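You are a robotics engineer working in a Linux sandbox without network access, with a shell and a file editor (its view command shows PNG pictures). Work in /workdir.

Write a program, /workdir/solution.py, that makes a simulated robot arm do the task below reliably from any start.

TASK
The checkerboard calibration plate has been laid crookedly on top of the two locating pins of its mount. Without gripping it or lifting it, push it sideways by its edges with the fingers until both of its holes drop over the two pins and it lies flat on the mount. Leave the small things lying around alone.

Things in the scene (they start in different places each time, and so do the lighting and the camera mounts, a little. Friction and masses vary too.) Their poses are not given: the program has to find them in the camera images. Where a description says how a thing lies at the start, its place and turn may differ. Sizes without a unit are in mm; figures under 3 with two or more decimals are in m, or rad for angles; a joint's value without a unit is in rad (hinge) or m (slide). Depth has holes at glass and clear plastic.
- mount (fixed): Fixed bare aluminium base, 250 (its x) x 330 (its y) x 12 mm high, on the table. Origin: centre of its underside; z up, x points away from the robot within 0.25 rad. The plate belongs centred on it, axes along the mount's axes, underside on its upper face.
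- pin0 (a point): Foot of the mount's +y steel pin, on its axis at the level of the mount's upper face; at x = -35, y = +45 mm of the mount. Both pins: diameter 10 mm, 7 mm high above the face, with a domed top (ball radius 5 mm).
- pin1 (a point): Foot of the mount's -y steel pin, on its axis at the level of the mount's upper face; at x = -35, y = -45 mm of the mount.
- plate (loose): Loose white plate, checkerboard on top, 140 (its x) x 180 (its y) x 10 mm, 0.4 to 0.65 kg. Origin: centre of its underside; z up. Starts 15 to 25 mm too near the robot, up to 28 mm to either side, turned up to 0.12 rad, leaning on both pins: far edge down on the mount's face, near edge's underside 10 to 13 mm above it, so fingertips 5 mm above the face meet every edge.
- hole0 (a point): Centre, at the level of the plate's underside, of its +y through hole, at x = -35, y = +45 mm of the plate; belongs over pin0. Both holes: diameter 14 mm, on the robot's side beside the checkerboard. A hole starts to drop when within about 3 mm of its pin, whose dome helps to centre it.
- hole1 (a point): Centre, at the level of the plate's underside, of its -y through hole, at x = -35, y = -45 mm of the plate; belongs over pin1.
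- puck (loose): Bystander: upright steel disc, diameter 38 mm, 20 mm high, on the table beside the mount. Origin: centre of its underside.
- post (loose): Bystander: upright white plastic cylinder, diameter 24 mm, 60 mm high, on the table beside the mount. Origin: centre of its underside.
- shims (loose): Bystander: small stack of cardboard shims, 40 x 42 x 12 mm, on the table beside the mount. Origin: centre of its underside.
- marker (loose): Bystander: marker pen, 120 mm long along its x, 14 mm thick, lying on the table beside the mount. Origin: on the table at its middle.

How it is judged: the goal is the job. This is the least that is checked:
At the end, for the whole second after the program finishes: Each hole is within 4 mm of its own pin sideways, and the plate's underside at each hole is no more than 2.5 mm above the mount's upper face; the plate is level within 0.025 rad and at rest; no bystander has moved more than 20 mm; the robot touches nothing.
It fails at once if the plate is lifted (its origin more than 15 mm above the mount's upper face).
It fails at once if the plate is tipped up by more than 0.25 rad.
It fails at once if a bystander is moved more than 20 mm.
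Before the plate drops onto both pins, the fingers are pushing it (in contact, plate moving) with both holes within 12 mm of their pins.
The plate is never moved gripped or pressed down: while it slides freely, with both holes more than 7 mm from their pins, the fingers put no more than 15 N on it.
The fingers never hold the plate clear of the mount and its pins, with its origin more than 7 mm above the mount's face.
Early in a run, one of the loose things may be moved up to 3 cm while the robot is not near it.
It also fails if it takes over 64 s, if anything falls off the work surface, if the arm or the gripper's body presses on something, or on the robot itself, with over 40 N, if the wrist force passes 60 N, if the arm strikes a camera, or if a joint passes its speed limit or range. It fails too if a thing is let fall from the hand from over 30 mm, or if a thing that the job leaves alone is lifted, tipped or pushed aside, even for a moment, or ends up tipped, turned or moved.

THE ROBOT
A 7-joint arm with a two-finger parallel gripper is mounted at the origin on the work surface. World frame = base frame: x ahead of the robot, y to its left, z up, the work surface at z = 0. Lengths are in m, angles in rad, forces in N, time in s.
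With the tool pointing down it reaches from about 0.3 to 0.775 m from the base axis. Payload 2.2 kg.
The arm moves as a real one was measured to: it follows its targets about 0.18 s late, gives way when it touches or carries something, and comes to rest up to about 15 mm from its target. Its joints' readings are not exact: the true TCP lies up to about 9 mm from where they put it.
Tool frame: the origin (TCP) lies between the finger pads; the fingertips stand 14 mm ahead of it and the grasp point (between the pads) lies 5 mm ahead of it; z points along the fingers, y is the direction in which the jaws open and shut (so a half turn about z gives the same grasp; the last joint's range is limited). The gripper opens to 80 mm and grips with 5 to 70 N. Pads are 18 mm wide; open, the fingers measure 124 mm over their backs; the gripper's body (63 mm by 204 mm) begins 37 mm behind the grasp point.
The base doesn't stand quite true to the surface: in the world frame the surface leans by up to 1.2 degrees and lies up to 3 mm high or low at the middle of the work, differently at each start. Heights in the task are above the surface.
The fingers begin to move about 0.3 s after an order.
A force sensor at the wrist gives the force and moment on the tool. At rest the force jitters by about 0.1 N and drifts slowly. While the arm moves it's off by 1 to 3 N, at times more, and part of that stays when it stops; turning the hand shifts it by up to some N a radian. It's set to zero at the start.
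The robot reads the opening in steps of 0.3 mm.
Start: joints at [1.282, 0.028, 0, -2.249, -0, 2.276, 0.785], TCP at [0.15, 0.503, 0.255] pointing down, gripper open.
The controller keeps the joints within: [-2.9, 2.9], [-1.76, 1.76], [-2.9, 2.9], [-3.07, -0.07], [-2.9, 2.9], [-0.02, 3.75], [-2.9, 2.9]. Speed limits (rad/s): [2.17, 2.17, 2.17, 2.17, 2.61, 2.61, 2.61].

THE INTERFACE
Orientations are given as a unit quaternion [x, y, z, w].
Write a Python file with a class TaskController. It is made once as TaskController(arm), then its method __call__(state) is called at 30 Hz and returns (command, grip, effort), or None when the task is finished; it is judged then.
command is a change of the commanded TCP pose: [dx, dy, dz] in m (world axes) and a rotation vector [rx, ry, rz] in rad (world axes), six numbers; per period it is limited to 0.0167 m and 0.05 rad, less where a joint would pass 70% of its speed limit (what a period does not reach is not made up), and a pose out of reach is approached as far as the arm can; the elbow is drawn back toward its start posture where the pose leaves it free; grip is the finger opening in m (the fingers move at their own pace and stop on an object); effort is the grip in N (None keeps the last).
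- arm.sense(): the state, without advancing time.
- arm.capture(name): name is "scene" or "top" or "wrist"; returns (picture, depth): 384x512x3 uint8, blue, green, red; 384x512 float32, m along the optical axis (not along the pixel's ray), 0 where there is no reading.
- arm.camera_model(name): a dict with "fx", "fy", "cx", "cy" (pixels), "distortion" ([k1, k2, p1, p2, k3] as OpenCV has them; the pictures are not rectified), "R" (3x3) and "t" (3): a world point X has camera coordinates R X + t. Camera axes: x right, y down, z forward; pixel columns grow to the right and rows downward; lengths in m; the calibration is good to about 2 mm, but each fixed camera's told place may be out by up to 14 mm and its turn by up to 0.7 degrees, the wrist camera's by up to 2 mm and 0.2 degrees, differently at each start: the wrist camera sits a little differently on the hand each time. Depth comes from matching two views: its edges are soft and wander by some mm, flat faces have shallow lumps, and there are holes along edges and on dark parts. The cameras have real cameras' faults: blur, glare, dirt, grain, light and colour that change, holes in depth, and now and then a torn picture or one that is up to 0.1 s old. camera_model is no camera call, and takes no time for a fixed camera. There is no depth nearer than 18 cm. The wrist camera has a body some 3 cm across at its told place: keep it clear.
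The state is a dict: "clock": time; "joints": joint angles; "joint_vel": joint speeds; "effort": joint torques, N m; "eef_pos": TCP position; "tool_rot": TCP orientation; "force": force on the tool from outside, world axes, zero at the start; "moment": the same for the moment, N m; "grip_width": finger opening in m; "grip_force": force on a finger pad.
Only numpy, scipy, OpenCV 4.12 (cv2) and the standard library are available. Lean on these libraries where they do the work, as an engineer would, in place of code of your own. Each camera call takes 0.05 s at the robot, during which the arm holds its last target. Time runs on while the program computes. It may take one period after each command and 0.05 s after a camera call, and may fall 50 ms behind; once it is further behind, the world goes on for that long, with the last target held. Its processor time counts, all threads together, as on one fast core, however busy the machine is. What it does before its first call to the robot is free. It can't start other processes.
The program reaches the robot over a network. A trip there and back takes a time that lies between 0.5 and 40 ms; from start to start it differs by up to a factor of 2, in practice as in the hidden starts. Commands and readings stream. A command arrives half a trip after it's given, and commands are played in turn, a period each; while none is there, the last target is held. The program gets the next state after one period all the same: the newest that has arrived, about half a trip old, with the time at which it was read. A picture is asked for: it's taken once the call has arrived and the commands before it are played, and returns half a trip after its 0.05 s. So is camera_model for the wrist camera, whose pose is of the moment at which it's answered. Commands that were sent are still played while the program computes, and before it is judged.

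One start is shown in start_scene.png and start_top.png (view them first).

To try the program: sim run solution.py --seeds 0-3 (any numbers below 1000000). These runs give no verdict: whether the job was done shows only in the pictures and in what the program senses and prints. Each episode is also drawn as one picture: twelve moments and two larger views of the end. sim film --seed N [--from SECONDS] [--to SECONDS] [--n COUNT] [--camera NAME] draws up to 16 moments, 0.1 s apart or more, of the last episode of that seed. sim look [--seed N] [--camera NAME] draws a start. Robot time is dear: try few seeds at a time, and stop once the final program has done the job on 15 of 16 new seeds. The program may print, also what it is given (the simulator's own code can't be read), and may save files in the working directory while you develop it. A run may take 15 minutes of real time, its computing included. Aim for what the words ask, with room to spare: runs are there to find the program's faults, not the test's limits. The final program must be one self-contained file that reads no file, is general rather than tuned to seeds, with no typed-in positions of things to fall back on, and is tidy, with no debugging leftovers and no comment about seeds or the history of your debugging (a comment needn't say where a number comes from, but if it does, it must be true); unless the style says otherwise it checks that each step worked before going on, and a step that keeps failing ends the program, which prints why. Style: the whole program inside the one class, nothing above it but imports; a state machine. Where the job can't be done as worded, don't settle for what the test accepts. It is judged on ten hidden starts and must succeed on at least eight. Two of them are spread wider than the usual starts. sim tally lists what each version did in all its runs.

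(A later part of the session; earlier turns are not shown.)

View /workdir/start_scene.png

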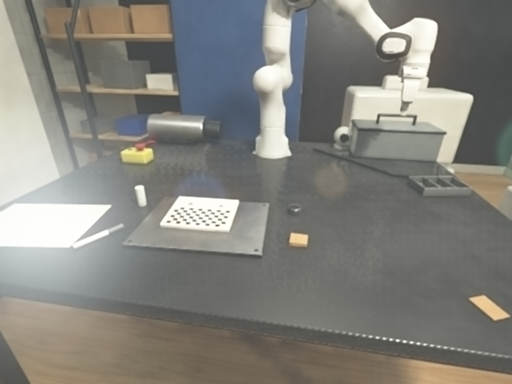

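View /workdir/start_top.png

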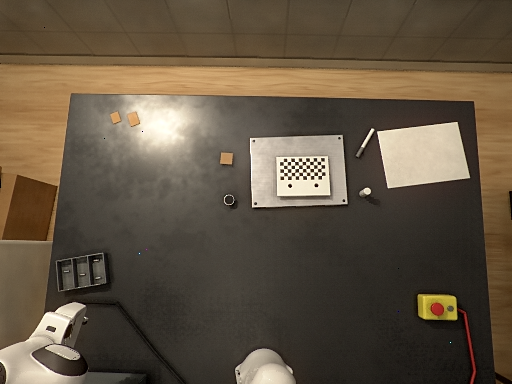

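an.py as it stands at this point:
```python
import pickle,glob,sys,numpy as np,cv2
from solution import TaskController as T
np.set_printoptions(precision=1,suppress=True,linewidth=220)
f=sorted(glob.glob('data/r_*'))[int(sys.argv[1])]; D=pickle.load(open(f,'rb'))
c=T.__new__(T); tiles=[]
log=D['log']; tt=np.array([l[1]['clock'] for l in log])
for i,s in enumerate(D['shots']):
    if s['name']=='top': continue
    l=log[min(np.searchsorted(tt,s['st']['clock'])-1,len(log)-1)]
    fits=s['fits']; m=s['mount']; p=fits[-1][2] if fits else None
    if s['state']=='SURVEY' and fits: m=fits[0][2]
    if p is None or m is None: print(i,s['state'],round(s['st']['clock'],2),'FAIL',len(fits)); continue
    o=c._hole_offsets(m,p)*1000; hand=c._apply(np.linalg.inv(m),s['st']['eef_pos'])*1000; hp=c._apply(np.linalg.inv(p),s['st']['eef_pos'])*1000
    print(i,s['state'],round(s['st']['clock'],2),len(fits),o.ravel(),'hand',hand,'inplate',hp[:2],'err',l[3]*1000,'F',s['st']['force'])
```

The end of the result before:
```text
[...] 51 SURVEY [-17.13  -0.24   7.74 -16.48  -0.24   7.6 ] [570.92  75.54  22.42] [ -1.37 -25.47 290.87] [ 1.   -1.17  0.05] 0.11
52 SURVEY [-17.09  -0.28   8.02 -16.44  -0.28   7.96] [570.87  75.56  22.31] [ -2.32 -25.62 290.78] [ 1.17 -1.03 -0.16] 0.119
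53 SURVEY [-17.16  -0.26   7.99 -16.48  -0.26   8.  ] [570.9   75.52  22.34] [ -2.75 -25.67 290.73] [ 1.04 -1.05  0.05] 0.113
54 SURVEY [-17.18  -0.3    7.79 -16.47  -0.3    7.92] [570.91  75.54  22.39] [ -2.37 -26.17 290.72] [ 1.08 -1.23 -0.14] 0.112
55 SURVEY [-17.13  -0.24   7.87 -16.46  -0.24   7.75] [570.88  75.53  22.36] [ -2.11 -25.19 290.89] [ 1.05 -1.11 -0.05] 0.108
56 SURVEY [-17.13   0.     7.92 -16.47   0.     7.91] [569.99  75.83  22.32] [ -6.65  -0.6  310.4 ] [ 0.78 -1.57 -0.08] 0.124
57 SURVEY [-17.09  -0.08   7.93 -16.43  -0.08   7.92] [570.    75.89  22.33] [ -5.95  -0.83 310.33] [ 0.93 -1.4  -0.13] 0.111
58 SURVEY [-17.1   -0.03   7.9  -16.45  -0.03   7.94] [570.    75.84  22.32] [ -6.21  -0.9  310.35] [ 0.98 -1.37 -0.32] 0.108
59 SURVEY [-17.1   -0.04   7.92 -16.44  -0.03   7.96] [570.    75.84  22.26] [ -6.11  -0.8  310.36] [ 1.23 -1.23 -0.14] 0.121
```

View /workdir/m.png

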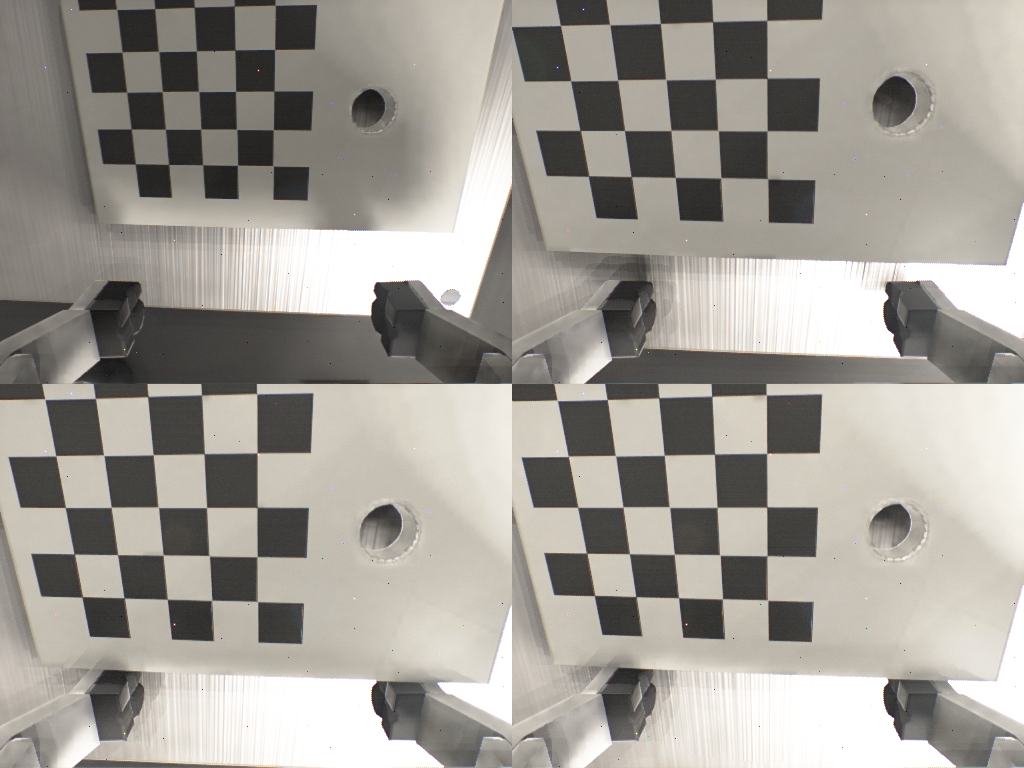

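```bash
cd /workdir; cat solution.py dbg_tail.py > dev.py; sim run dev.py --seeds 1-2; python3 an.py -2; python3 an.py -1
```

```text
seed 1: ran (27.93 s, 0.38 s of it while the program computed)
  peaks (forces smoothed over 0.04 s; joint_speed as a share of its limit): {'wrist_N': 1.72, 'joint_speed': 0.52}
  printed:
    Survey: holes at [[-21.4, -3.6, 8.2], [-23.3, -3.6, 8.1]] mm from the pins, lean 0.078.
    Survey: holes at [[-21.4, -0.1, 8.3], [-23.4, -0.1, 8.3]] mm from the pins, lean 0.079.
    Plate seated: holes at [[-2.0, -1.0, -0.2], [-1.9, -1.0, -0.3]] mm from the pins, lean 0.002.
    /workdir/data/r_1799219152305.pkl LOCATE@0.0 MOVE@0.1 SURVEY@3.9 MOVE@4.1 ALIGN@7.2 DESCEND@7.3 PUSH@8.7 BACK_OFF@11.7 MOVE@12.6 SURVEY@15.1 MOVE@15.3 ALIGN@17.7 DESCEND@17.8 PUSH@19.3 BACK_OFF@23.4 MOVE@24.4 SURVEY@26.3 DONE@26.5
seed 2: ran (28.62 s, 0.32 s of it while the program computed)
  peaks (forces smoothed over 0.04 s; joint_speed as a share of its limit): {'wrist_N': 1.55, 'joint_speed': 0.51}
  printed:
    Survey: holes at [[-14.4, 16.1, 7.8], [-24.1, 16.6, 8.5]] mm from the pins, lean 0.070.
    Survey: holes at [[-16.7, 3.0, 8.2], [-21.6, 3.1, 8.5]] mm from the pins, lean 0.075.
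    Plate seated: holes at [[-1.3, 0.5, -0.0], [-1.1, 0.5, -0.1]] mm from the pins, lean 0.003.
    /workdir/data/r_1799219153205.pkl LOCATE@0.0 MOVE@0.1 SURVEY@4.3 MOVE@4.6 ALIGN@7.8 DESCEND@8.0 PUSH@9.4 BACK_OFF@13.1 MOVE@14.0 SURVEY@16.6 MOVE@16.8 ALIGN@18.9 DESCEND@19.0 PUSH@20.5 BACK_OFF@24.2 MOVE@25.1 SURVEY@27.1 DONE@27.2
seed 1 drawn, picture: /workdir/pics/film_4_1.png
seed 2 drawn, picture: /workdir/pics/film_4_2.png
2 run
1 SURVEY 4.0 2 [-21.4  -3.6   8.3 -23.3  -3.6   8.3] hand [-10.3  17.8 256.3] inplate [-8.2 22.3] err [  2.6  -1.9   4.9 -13.4  13.6  -7. ] F [-0.9  0.4 -0.2]
2 SURVEY 4.14 2 [-21.4  -3.6   8.2 -23.3  -3.6   8.1] hand [-10.1  17.7 256. ] inplate [-7.7 22.6] err [  2.6  -1.9   4.9 -13.4  13.6  -7. ] F [-0.9  0.4 -0.2]
3 ALIGN 7.28 1 [-16.9  -7.8   5.2 -18.8  -7.7   5.9] hand [ -22.9 -112.9   48. ] inplate [  -6.3 -104.9] err [-2.   0.3  1.  -0.5  2.8  0.3] F [ 0.5  0.1 -0. ]
4 PUSH 8.83 1 [-22.4  -2.9   6.6 -24.3  -2.9   7.2] hand [ -23.4 -113.1   18.9] inplate [   1.2 -109.5] err [-1.5  0.6  0.6  0.6  2.5 -0.6] F [0.1 0.5 0.2]
5 PUSH 9.05 1 [-22.3  -2.8   6.9 -24.1  -2.7   7.5] hand [ -23.4 -112.5   18.5] inplate [   1.1 -109.1] err [-1.5  0.7  0.7  0.5  1.9 -1.4] F [ 0.4  0.3 -0.2]
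6 PUSH 9.27 1 [-22.3  -2.5   6.8 -24.1  -2.5   7.5] hand [ -23.  -110.5   18.5] inplate [   1.5 -107.4] err [-1.8 -0.2  0.6  0.7  1.9 -4.6] F [ 0.5  0.7 -0. ]
7 PUSH 9.48 1 [-22.4  -2.7   6.9 -24.2  -2.7   7.4] hand [ -22.7 -109.4   18.5] inplate [   1.7 -106. ] err [-2.1 -0.   0.6  1.4  1.9 -6.7] F [0.3 0.6 0. ]
8 PUSH 9.7 1 [-22.4  -2.7   6.8 -24.2  -2.7   7.5] hand [ -22.6 -108.8   18.5] inplate [   1.9 -105.4] err [-2.3  0.8  0.6  1.7  1.8 -7.9] F [0.4 0.4 0.2]
9 PUSH 9.92 1 [-22.7  -2.5   6.6 -24.5  -2.4   7.4] hand [ -22.7 -106.8   18. ] inplate [   2.  -103.7] err [ -2.1   0.2   1.    1.8   0.6 -10.8] F [-0.   0.3 -0.1]
10 PUSH 10.13 1 [-22.5  -2.8   6.7 -24.4  -2.7   7.5] hand [ -23.4 -105.6   17.3] inplate [   1.4 -102.2] err [ -1.4   0.4   1.7   1.3  -1.3 -11. ] F [0.3 0.3 0.1]
11 PUSH 10.35 1 [-22.5  -2.6   6.8 -24.3  -2.6   7.5] hand [ -23.4 -104.7   17.2] inplate [   1.3 -101.4] err [-1.5  0.8  1.9 -0.  -1.6 -9.8] F [ 0.3 -0.   0.2]
12 PUSH 10.57 1 [-22.5  -2.4   6.7 -24.4  -2.3   7.5] hand [ -23.3 -102.5   16.9] inplate [  1.5 -99.4] err [-1.4 -0.2  2.1 -0.1 -2.5 -9.3] F [ 0.4  0.6 -0.4]
13 PUSH 10.78 1 [-22.7  -2.9   7.1 -24.6  -2.9   7.9] hand [ -23.8 -101.3   17.3] inplate [  1.1 -97.7] err [-1.   0.1  1.7  0.6 -3.1 -5.3] F [ 0.6  0.7 -0.3]
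14 PUSH 11.0 1 [-22.6  -2.8   6.8 -24.5  -2.8   7.8] hand [ -24.4 -101.    18.3] inplate [  0.4 -97.6] err [-0.6  1.3  0.7  0.8 -2.8 -2.7] F [ 1.3 -0.9 -1. ]
15 PUSH 11.22 1 [-22.7  -2.3   6.7 -24.5  -2.3   7.6] hand [ -24.4 -100.3   18.3] inplate [  0.3 -97.4] err [-0.7  1.9  0.7  1.6 -1.6 -1.8] F [ 1.3 -1.  -0.2]
16 PUSH 11.43 1 [-22.7  -0.3   6.8 -24.6  -0.2   7.7] hand [-24.5 -98.3  18.3] inplate [  0.3 -97.5] err [-0.4  0.6  0.7  1.4 -1.5 -1.6] F [ 0.9 -1.  -0.8]
17 PUSH 11.65 1 [-22.8   0.6   6.8 -24.7   0.6   7.7] hand [-24.6 -97.5  18.4] inplate [  0.3 -97.5] err [ 0.   0.   0.   0.7 -1.2 -0.8] F [ 1.2 -0.8 -0.8]
18 SURVEY 15.17 2 [-21.5  -0.1   8.3 -23.4  -0.    8.2] hand [  4.3  -4.6 262. ] inplate [ 6.7 -3.1] err [ -0.6  -1.1   5.6   0.9  10.  -16.8] F [-1.1 -0.1 -0. ]
19 SURVEY 15.29 2 [-21.4  -0.1   8.3 -23.4  -0.1   8.3] hand [  4.5  -4.  261.9] inplate [ 6.7 -2.5] err [ -0.6  -1.1   5.6   0.9  10.  -16.8] F [-0.8  0.  -0.3]
20 ALIGN 17.83 1 [-22.6  -3.6   6.6 -24.5  -3.6   6.6] hand [-110.     1.5   48. ] inplate [-89.6   4. ] err [-0.1 -0.5  1.1 -1.4 -2.8  0.1] F [-1.   0.6 -0.1]
21 PUSH 19.38 1 [-21.3   0.4   7.3 -23.3   0.5   7.6] hand [-107.9    0.6   19.6] inplate [-86.3  -1. ] err [-2.3  0.1 -0.2 -0.5  5.7  1.2] F [-0.6 -0.1  0. ]
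22 PUSH 19.6 1 [-21.2   0.3   7.6 -23.2   0.3   7.5] hand [-108.3    1.4   18.8] inplate [-86.7  -0. ] err [-1.  -0.6  0.4 -0.8  4.1 -0.4] F [-0.8 -0.1  0.1]
23 PUSH 19.82 1 [-21.3  -0.    7.6 -23.2  -0.    7.8] hand [-108.4    1.    18.8] inplate [-86.8  -0.1] err [ 0.1  0.1  0.3 -0.5  4.1 -0.4] F [-0.9 -0.2 -0.1]
24 PUSH 20.03 1 [-21.    0.3   7.8 -22.9   0.3   8. ] hand [-108.1    0.9   18.9] inplate [-86.8  -0.5] err [ 1.2  0.4  0.2 -0.6  4.5 -0.7] F [-1.2 -0.3 -0.1]
25 PUSH 20.25 1 [-20.7   0.3   7.9 -22.6   0.3   8. ] hand [-106.1    1.4   20. ] inplate [-85.2   0. ] err [ 0.8 -0.2 -0.9 -1.1  4.6 -2. ] F [-0.9  0.1 -0. ]
26 PUSH 20.47 1 [-21.    0.1   7.4 -23.    0.2   7.5] hand [-103.8    1.    19.5] inplate [-82.6  -0.2] err [ 0.   0.  -0.5 -0.8  2.6 -2. ] F [-0.7 -0.1 -0.3]
27 PUSH 20.68 1 [-21.2   0.4   7.5 -23.1   0.4   7.5] hand [-102.5    0.7   18.3] inplate [-81.   -0.6] err [ 0.2  0.4  0.7 -0.4  1.8 -2.1] F [-1.  -0.3  0.3]
28 PUSH 20.9 1 [-20.9   0.5   8.  -22.8   0.5   8. ] hand [-100.6    1.1   19.1] inplate [-79.4  -0.3] err [ 0.  -0.1 -0.1 -0.8  1.2 -2.9] F [-1.1 -0.7 -0.3]
29 PUSH 21.12 1 [-21.4   0.4   7.6 -23.3   0.4   7.5] hand [-99.2   1.   19.6] inplate [-77.6  -0.2] err [ 0.2  0.  -0.6 -0.8  0.2 -2.9] F [-1.6 -0.1  0.6]
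30 PUSH 21.33 1 [-21.2   0.4   7.6 -22.8   0.4   7.6] hand [-98.7   0.9  19.4] inplate [-77.4  -0.2] err [ 1.2  0.4 -0.4 -0.3 -1.6 -3. ] F [-2.1 -0.1  0.7]
31 PUSH 21.55 1 [-19.2   0.4   7.5 -20.9   0.4   7.5] hand [-96.7   0.9  19.1] inplate [-77.4  -0.3] err [ 0.8  0.3 -0.1 -0.2 -1.2 -2.2] F [-2.3  0.2  0.9]
32 PUSH 21.77 1 [-16.8   0.4   7.2 -18.5   0.4   7.2] hand [-94.4   1.   18.8] inplate [-77.4  -0.3] err [ 0.1  0.   0.2 -0.  -0.5 -0.8] F [-2.1 -0.2  0.7]
33 PUSH 21.98 1 [-15.4   0.4   7.1 -17.    0.4   7.1] hand [-92.9   0.9  18.7] inplate [-77.4  -0.3] err [ 0.3  0.   0.3  0.2 -0.8 -0.2] F [-2.4 -0.3  0.1]
34 PUSH 22.18 1 [-13.9   0.4   7.  -15.5   0.4   7. ] hand [-91.4   0.8  18.6] inplate [-77.4  -0.3] err [ 0.4  0.   0.4  0.2 -0.9  0.8] F [-2.1  0.1  0.1]
35 PUSH 22.39 1 [-12.1   0.3   6.9 -13.5   0.3   6.9] hand [-89.6   0.7  18.4] inplate [-77.4  -0.3] err [ 0.1 -0.1  0.6  0.4 -0.8  1.6] F [-1.9 -0.2 -0.1]
36 PUSH 22.6 1 [-10.5   0.3   6.7 -11.7   0.3   6.7] hand [-87.9   0.6  18.3] inplate [-77.4  -0.2] err [ 0.1 -0.1  0.7  0.5 -0.7  2.5] F [-2.2  0.2 -0. ]
37 PUSH 22.81 1 [ -9.1   0.2   6.6 -10.2   0.2   6.6] hand [-86.4   0.5  18.2] inplate [-77.4  -0.2] err [ 0.2 -0.1  0.8  0.7 -0.8  3.4] F [-1.8  0.  -0.6]
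38 PUSH 23.02 1 [-7.5  0.2  6.5 -8.5  0.2  6.5] hand [-84.7   0.4  18.1] inplate [-77.4  -0.3] err [ 0.1 -0.1  0.9  0.8 -0.8  4.2] F [-1.9  0.2 -0.8]
39 PUSH 23.23 1 [-3.7 -0.   5.5 -3.8 -0.   5.5] hand [-81.2   0.3  19.7] inplate [-78.    0.2] err [-1.8 -0.5 -0.7  0.3  4.2  4.5] F [-0.2 -0.1 -0.1]
40 PUSH 23.43 1 [-2.   0.3 -1.4 -1.9  0.3 -1.6] hand [-79.6   0.3  20.8] inplate [-77.2   0. ] err [0.  0.  0.  0.1 3.3 4.9] F [-0.9  0.3  0.2]
41 SURVEY 26.41 2 [-1.9 -1.  -0.3 -1.9 -1.  -0.3] hand [ -5.7  -1.1 266.1] inplate [-2.7  0. ] err [  4.8  -0.6   1.5 -12.4   7.4  -5.1] F [-0.8  0.  -0.2]
42 SURVEY 26.53 2 [-2.  -1.  -0.2 -1.9 -1.  -0.3] hand [ -5.6  -1.1 266.1] inplate [-3.1  0.1] err [  4.8  -0.6   1.5 -12.4   7.4  -5.1] F [-1.  -0.2 -0.2]
1 SURVEY 4.45 2 [-14.4  16.1   7.9 -24.1  16.6   8.6] hand [  0.6   4.4 273.6] inplate [ 1.8 -7.9] err [  1.4  -2.1   5.8  -1.2  -8.6 -16.1] F [-0.  -0.1  0.4]
2 SURVEY 4.58 2 [-14.4  16.1   7.8 -24.1  16.6   8.5] hand [  0.8   4.4 273.4] inplate [ 2.3 -7.9] err [  1.4  -2.1   5.8  -1.2  -8.6 -16.1] F [-0.1 -0.1  0.5]
3 ALIGN 7.95 1 [-18.1  22.2   8.8 -27.6  22.7   8.7] hand [ -7.  121.6  47.8] inplate [  2.3 103.9] err [-1.3 -1.3  1.2 -4.6  1.3  0.5] F [-0.8  0.1  0.2]
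4 PUSH 9.5 1 [-15.1  15.4   7.6 -24.7  15.9   7.6] hand [ -8.5 119.5  19.7] inplate [ -0.9 108.2] err [ 0.7  0.3 -0.3 -0.2  0.4  0.2] F [-0.4  0.  -0.1]
5 PUSH 9.72 1 [-15.2  15.4   7.5 -24.8  15.9   7.5] hand [ -8.3 119.4  19.8] inplate [ -0.6 108.2] err [ 0.3 -0.3 -0.6 -0.4  0.6  0.1] F [-0.4  0.1  0.5]
6 PUSH 9.93 1 [-15.1  15.1   7.5 -24.7  15.6   7.5] hand [ -7.8 118.1  19.7] inplate [ -0.2 107.2] err [-0.2  0.  -0.6 -0.1  0.4  1.1] F [-0.8 -0.1 -0.2]
7 PUSH 10.13 1 [-15.   15.2   7.5 -24.7  15.7   7.4] hand [ -7.2 116.2  19.6] inplate [  0.6 105.3] err [-0.7  0.6 -0.5 -0.   0.   2.6] F [-0.4 -0.1 -0.2]
8 PUSH 10.34 1 [-15.   15.4   7.5 -24.7  15.9   7.5] hand [ -7.  115.5  19.4] inplate [  0.9 104.4] err [-1.1 -0.1 -0.4  0.  -0.3  2.3] F [-0.6  0.1  0. ]
9 PUSH 10.55 1 [-14.9  15.1   7.5 -24.5  15.7   7.4] hand [ -6.5 114.4  19.4] inplate [  1.3 103.6] err [-1.8 -0.4 -0.4  0.2  0.3  2.6] F [-0.5  0.4 -0.2]
10 PUSH 10.77 1 [-14.8  15.    7.2 -24.6  15.6   7.5] hand [ -5.8 112.3  19.1] inplate [  2.2 101.7] err [-2.5  0.3 -0.1  0.4  0.8  4.2] F [-0.3  0.   0. ]
11 PUSH 10.98 1 [-15.1  15.2   7.1 -24.7  15.8   7.1] hand [ -6.3 110.8  17.7] inplate [  2.3 100. ] err [-2.1  0.2  1.3  1.   0.7  4.3] F [-0.3  0.2 -0.1]
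12 PUSH 11.19 1 [-14.8  15.1   7.5 -24.4  15.7   7.4] hand [ -6.7 109.7  16.6] inplate [ 1.8 98.9] err [-1.9 -0.4  2.3  1.6  0.8  3.9] F [-0.5  0.1  0.2]
13 PUSH 11.4 1 [-14.6  15.1   7.5 -24.3  15.6   7.4] hand [ -6.1 107.8  16.4] inplate [ 2.4 97.1] err [-2.5  0.   2.6  1.7  1.5  5.2] F [-0.   0.7  0.1]
14 PUSH 11.61 1 [-14.8  15.2   7.6 -24.6  15.7   7.5] hand [ -6.3 107.5  16.5] inplate [ 2.4 96.8] err [-2.7 -1.3  2.5  0.5  2.9  4.2] F [ 0.3  1.3 -0.7]
15 PUSH 11.82 1 [-15.7  12.8   7.9 -25.4  13.4   7.9] hand [ -7.6 105.3  17.2] inplate [ 1.9 96.8] err [-1.4 -1.   1.7  0.9  0.8  5. ] F [ 0.4  0.8 -0.6]
16 PUSH 12.04 1 [-15.8  10.1   7.8 -25.7  10.6   7.8] hand [ -8.3 102.5  18.1] inplate [ 1.3 96.7] err [-0.8  0.2  0.9  1.2 -0.3 11.4] F [ 0.   0.8 -0.7]
17 PUSH 12.26 1 [-16.2   8.3   7.8 -24.6   8.7   7.5] hand [ -9.5 101.3  18.2] inplate [ 1.3 96.8] err [-0.3 -0.3  0.8  1.2  0.2  5.9] F [-0.1  0.7 -0.5]
18 PUSH 12.47 1 [-16.5   5.9   7.9 -23.4   6.1   7.6] hand [-10.5  99.6  18.4] inplate [ 1.3 96.8] err [ 0.  -0.3  0.6  0.2 -0.5  1.9] F [-0.3  0.6 -0.7]
19 PUSH 12.68 1 [-16.5   3.7   7.8 -22.3   3.9   7.5] hand [-11.   97.8  18.4] inplate [ 1.3 96.7] err [ 0.   0.   0.6  0.  -0.3  0.3] F [-0.3  0.9 -0.5]
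20 PUSH 12.88 1 [-16.6   2.4   7.9 -21.9   2.6   7.4] hand [-11.6  96.8  18.6] inplate [ 1.2 96.7] err [0.1 0.1 0.4 0.2 0.1 0.1] F [-0.1  1.  -0.6]
21 PUSH 13.1 1 [-16.7   2.1   7.8 -21.8   2.2   7.3] hand [-11.8  96.6  19. ] inplate [ 1.1 96.7] err [ 0.   0.   0.  -0.1 -0.2  0.5] F [-0.2  1.  -0.5]
22 SURVEY 16.68 2 [-16.7   3.    8.1 -21.7   3.1   8.4] hand [ -2.9   9.3 265.4] inplate [-3.5  8. ] err [-1.  -2.4  5.3 -2.3  9.9 16.8] F [-0.5 -0.3 -0.5]
23 SURVEY 16.82 2 [-16.7   3.    8.2 -21.6   3.1   8.5] hand [ -2.9   9.1 265.4] inplate [-3.5  8.1] err [-1.  -2.4  5.3 -2.3  9.9 16.8] F [-0.5 -0.5 -0.2]
24 ALIGN 18.98 1 [-18.1   1.2   8.5 -22.9   1.3   8.7] hand [-104.1    6.5   50. ] inplate [-86.6   2.6] err [-2.7  0.1 -0.6  2.6  3.  -0.3] F [-0.6  0.3 -0.2]
25 PUSH 20.59 1 [-16.6   2.6   7.4 -21.5   2.7   7.6] hand [-105.9    6.4   18.4] inplate [-87.6   0.9] err [-1.  -0.2  0.9  0.3  4.7  2.9] F [-0.4 -0.3 -0.2]
26 PUSH 20.8 1 [-16.2   2.7   8.2 -21.2   2.8   8.3] hand [-106.3    5.8   17.5] inplate [-88.1   0.1] err [0.2 0.1 1.6 0.7 3.1 1.7] F [-0.6 -0.4 -0. ]
27 PUSH 21.02 1 [-15.7   2.8   8.5 -20.7   3.    8.6] hand [-105.4    5.9   18. ] inplate [-87.8   0.1] err [ 0.5 -0.1  1.   0.9  4.6  1.3] F [-0.2  0.3  0.1]
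28 PUSH 21.23 1 [-15.9   2.8   8.4 -20.8   2.9   8.6] hand [-103.4    5.8   19.5] inplate [-85.8   0.2] err [-0.   0.1 -0.5  1.4  3.7  0.4] F [-0.9  0.2 -0.1]
29 PUSH 21.44 1 [-15.9   2.9   8.1 -20.9   3.    8.3] hand [-102.3    5.7   20.3] inplate [-84.6   0. ] err [ 0.4  0.2 -1.3  1.5  2.2  0.2] F [-0.5 -0.3 -0.3]
30 PUSH 21.65 1 [-16.1   2.9   7.8 -21.    3.1   8. ] hand [-101.     5.9   19.5] inplate [-83.2   0.3] err [ 0.5 -0.1 -0.5  0.8  2.   0.1] F [-0.9 -0.4  0.1]
31 PUSH 21.86 1 [-16.    2.9   8.1 -20.9   3.1   8.3] hand [-98.9   5.8  18.8] inplate [-81.1   0.3] err [0.  0.1 0.2 0.7 0.9 0.2] F [-0.2 -0.6  0. ]
32 PUSH 22.07 1 [-16.2   3.1   8.3 -21.1   3.2   8.4] hand [-97.    5.9  19.3] inplate [-79.1   0.3] err [-0.3  0.2 -0.3  0.5  1.   0.2] F [-0.1 -0.8  0.1]
33 PUSH 22.28 1 [-16.2   3.1   8.  -21.1   3.2   8.2] hand [-95.7   6.   19.4] inplate [-77.8   0.5] err [ 0.   0.  -0.4  0.2  0.7  0.1] F [-0.6 -0.2  0.4]
34 PUSH 22.5 1 [-16.2   3.1   8.  -21.2   3.3   8.1] hand [-94.6   6.   19. ] inplate [-76.6   0.4] err [ 0.5 -0.1  0.  -0.  -1.2 -0.1] F [-1.6 -0.5  0.3]
35 PUSH 22.71 1 [-14.9   3.1   8.  -20.    3.3   8.1] hand [-93.4   6.   18.9] inplate [-76.6   0.4] err [ 0.8 -0.2  0.1 -0.2 -1.6  0.3] F [-1.6 -0.1  0.3]
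36 PUSH 22.92 1 [-12.8   3.1   7.7 -17.7   3.2   7.9] hand [-91.2   5.8  18.7] inplate [-76.6   0.4] err [ 0.2 -0.3  0.3  0.1 -0.5  1.4] F [-1.3 -0.   0.2]
37 PUSH 23.12 1 [-11.4   2.8   7.6 -15.5   2.9   7.7] hand [-89.4   5.2  18.5] inplate [-76.6   0.5] err [ 0.1 -0.2  0.5  1.  -0.8 -1.2] F [-1.6 -0.3  0.3]
38 PUSH 23.33 1 [-10.2   2.6   7.6 -13.7   2.7   7.6] hand [-88.    4.7  18.5] inplate [-76.6   0.5] err [ 0.2 -0.3  0.5  1.5 -0.7 -1.4] F [-1.2  0.1 -0.1]
39 PUSH 23.55 1 [ -8.9   2.4   7.5 -11.7   2.4   7.5] hand [-86.3   4.2  18.5] inplate [-76.6   0.5] err [ 0.1 -0.5  0.5  1.8 -0.9 -1.8] F [-1.3 -0.3 -0.7]
40 PUSH 23.77 1 [-7.5  2.2  7.5 -9.6  2.2  7.4] hand [-84.5   3.7  18.5] inplate [-76.6   0.5] err [-0.1 -0.6  0.5  2.1 -0.6 -1.9] F [-1.4 -0.  -0.3]
41 PUSH 23.98 1 [-6.1  1.9  7.3 -7.6  1.9  7.2] hand [-82.9   3.1  18.8] inplate [-76.6   0.6] err [-0.2 -0.7  0.1  2.1 -0.1 -1.7] F [-1.2 -0.2 -0.5]
42 PUSH 24.18 2 [-0.3  0.7  0.2  0.1  0.7 -0.2] hand [-79.9   1.9  20.1] inplate [-79.4   1.4] err [ 0.   0.   0.   2.1  3.1 -2. ] F [0.1 0.  0.2]
43 SURVEY 27.16 2 [-1.3  0.5  0.  -1.   0.5  0. ] hand [ -7.1  -0.2 268.2] inplate [-5.2 -0.7] err [ 4.6 -2.7  1.5 17.4  7.1 13.1] F [-0.4 -0.3 -0.1]
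44 SURVEY 27.23 2 [-1.3  0.5 -0.  -1.1  0.5 -0.1] hand [ -7.4  -0.2 268.1] inplate [-5.5 -0.6] err [ 4.6 -2.7  1.5 17.4  7.1 13.1] F [-0.6 -0.5  0.1]
```

View /workdir/pics/film_4_2.png

```bash
cd /workdir; cat > sh.py <<'E'
import pickle,glob,sys,numpy as np,cv2
D=pickle.load(open(sorted(glob.glob('data/r_*'))[int(sys.argv[1])],'rb'))
ims=[pickle.load(open(D['shots'][int(i)]['file'],'rb'))[0] for i in sys.argv[2:]]
cv2.imwrite('m.png',np.vstack([np.hstack(ims[i:i+2]) for i in range(0,len(ims),2)]))
E
python3 sh.py -1 1 24 35 41 42 44
```

View /workdir/m.png

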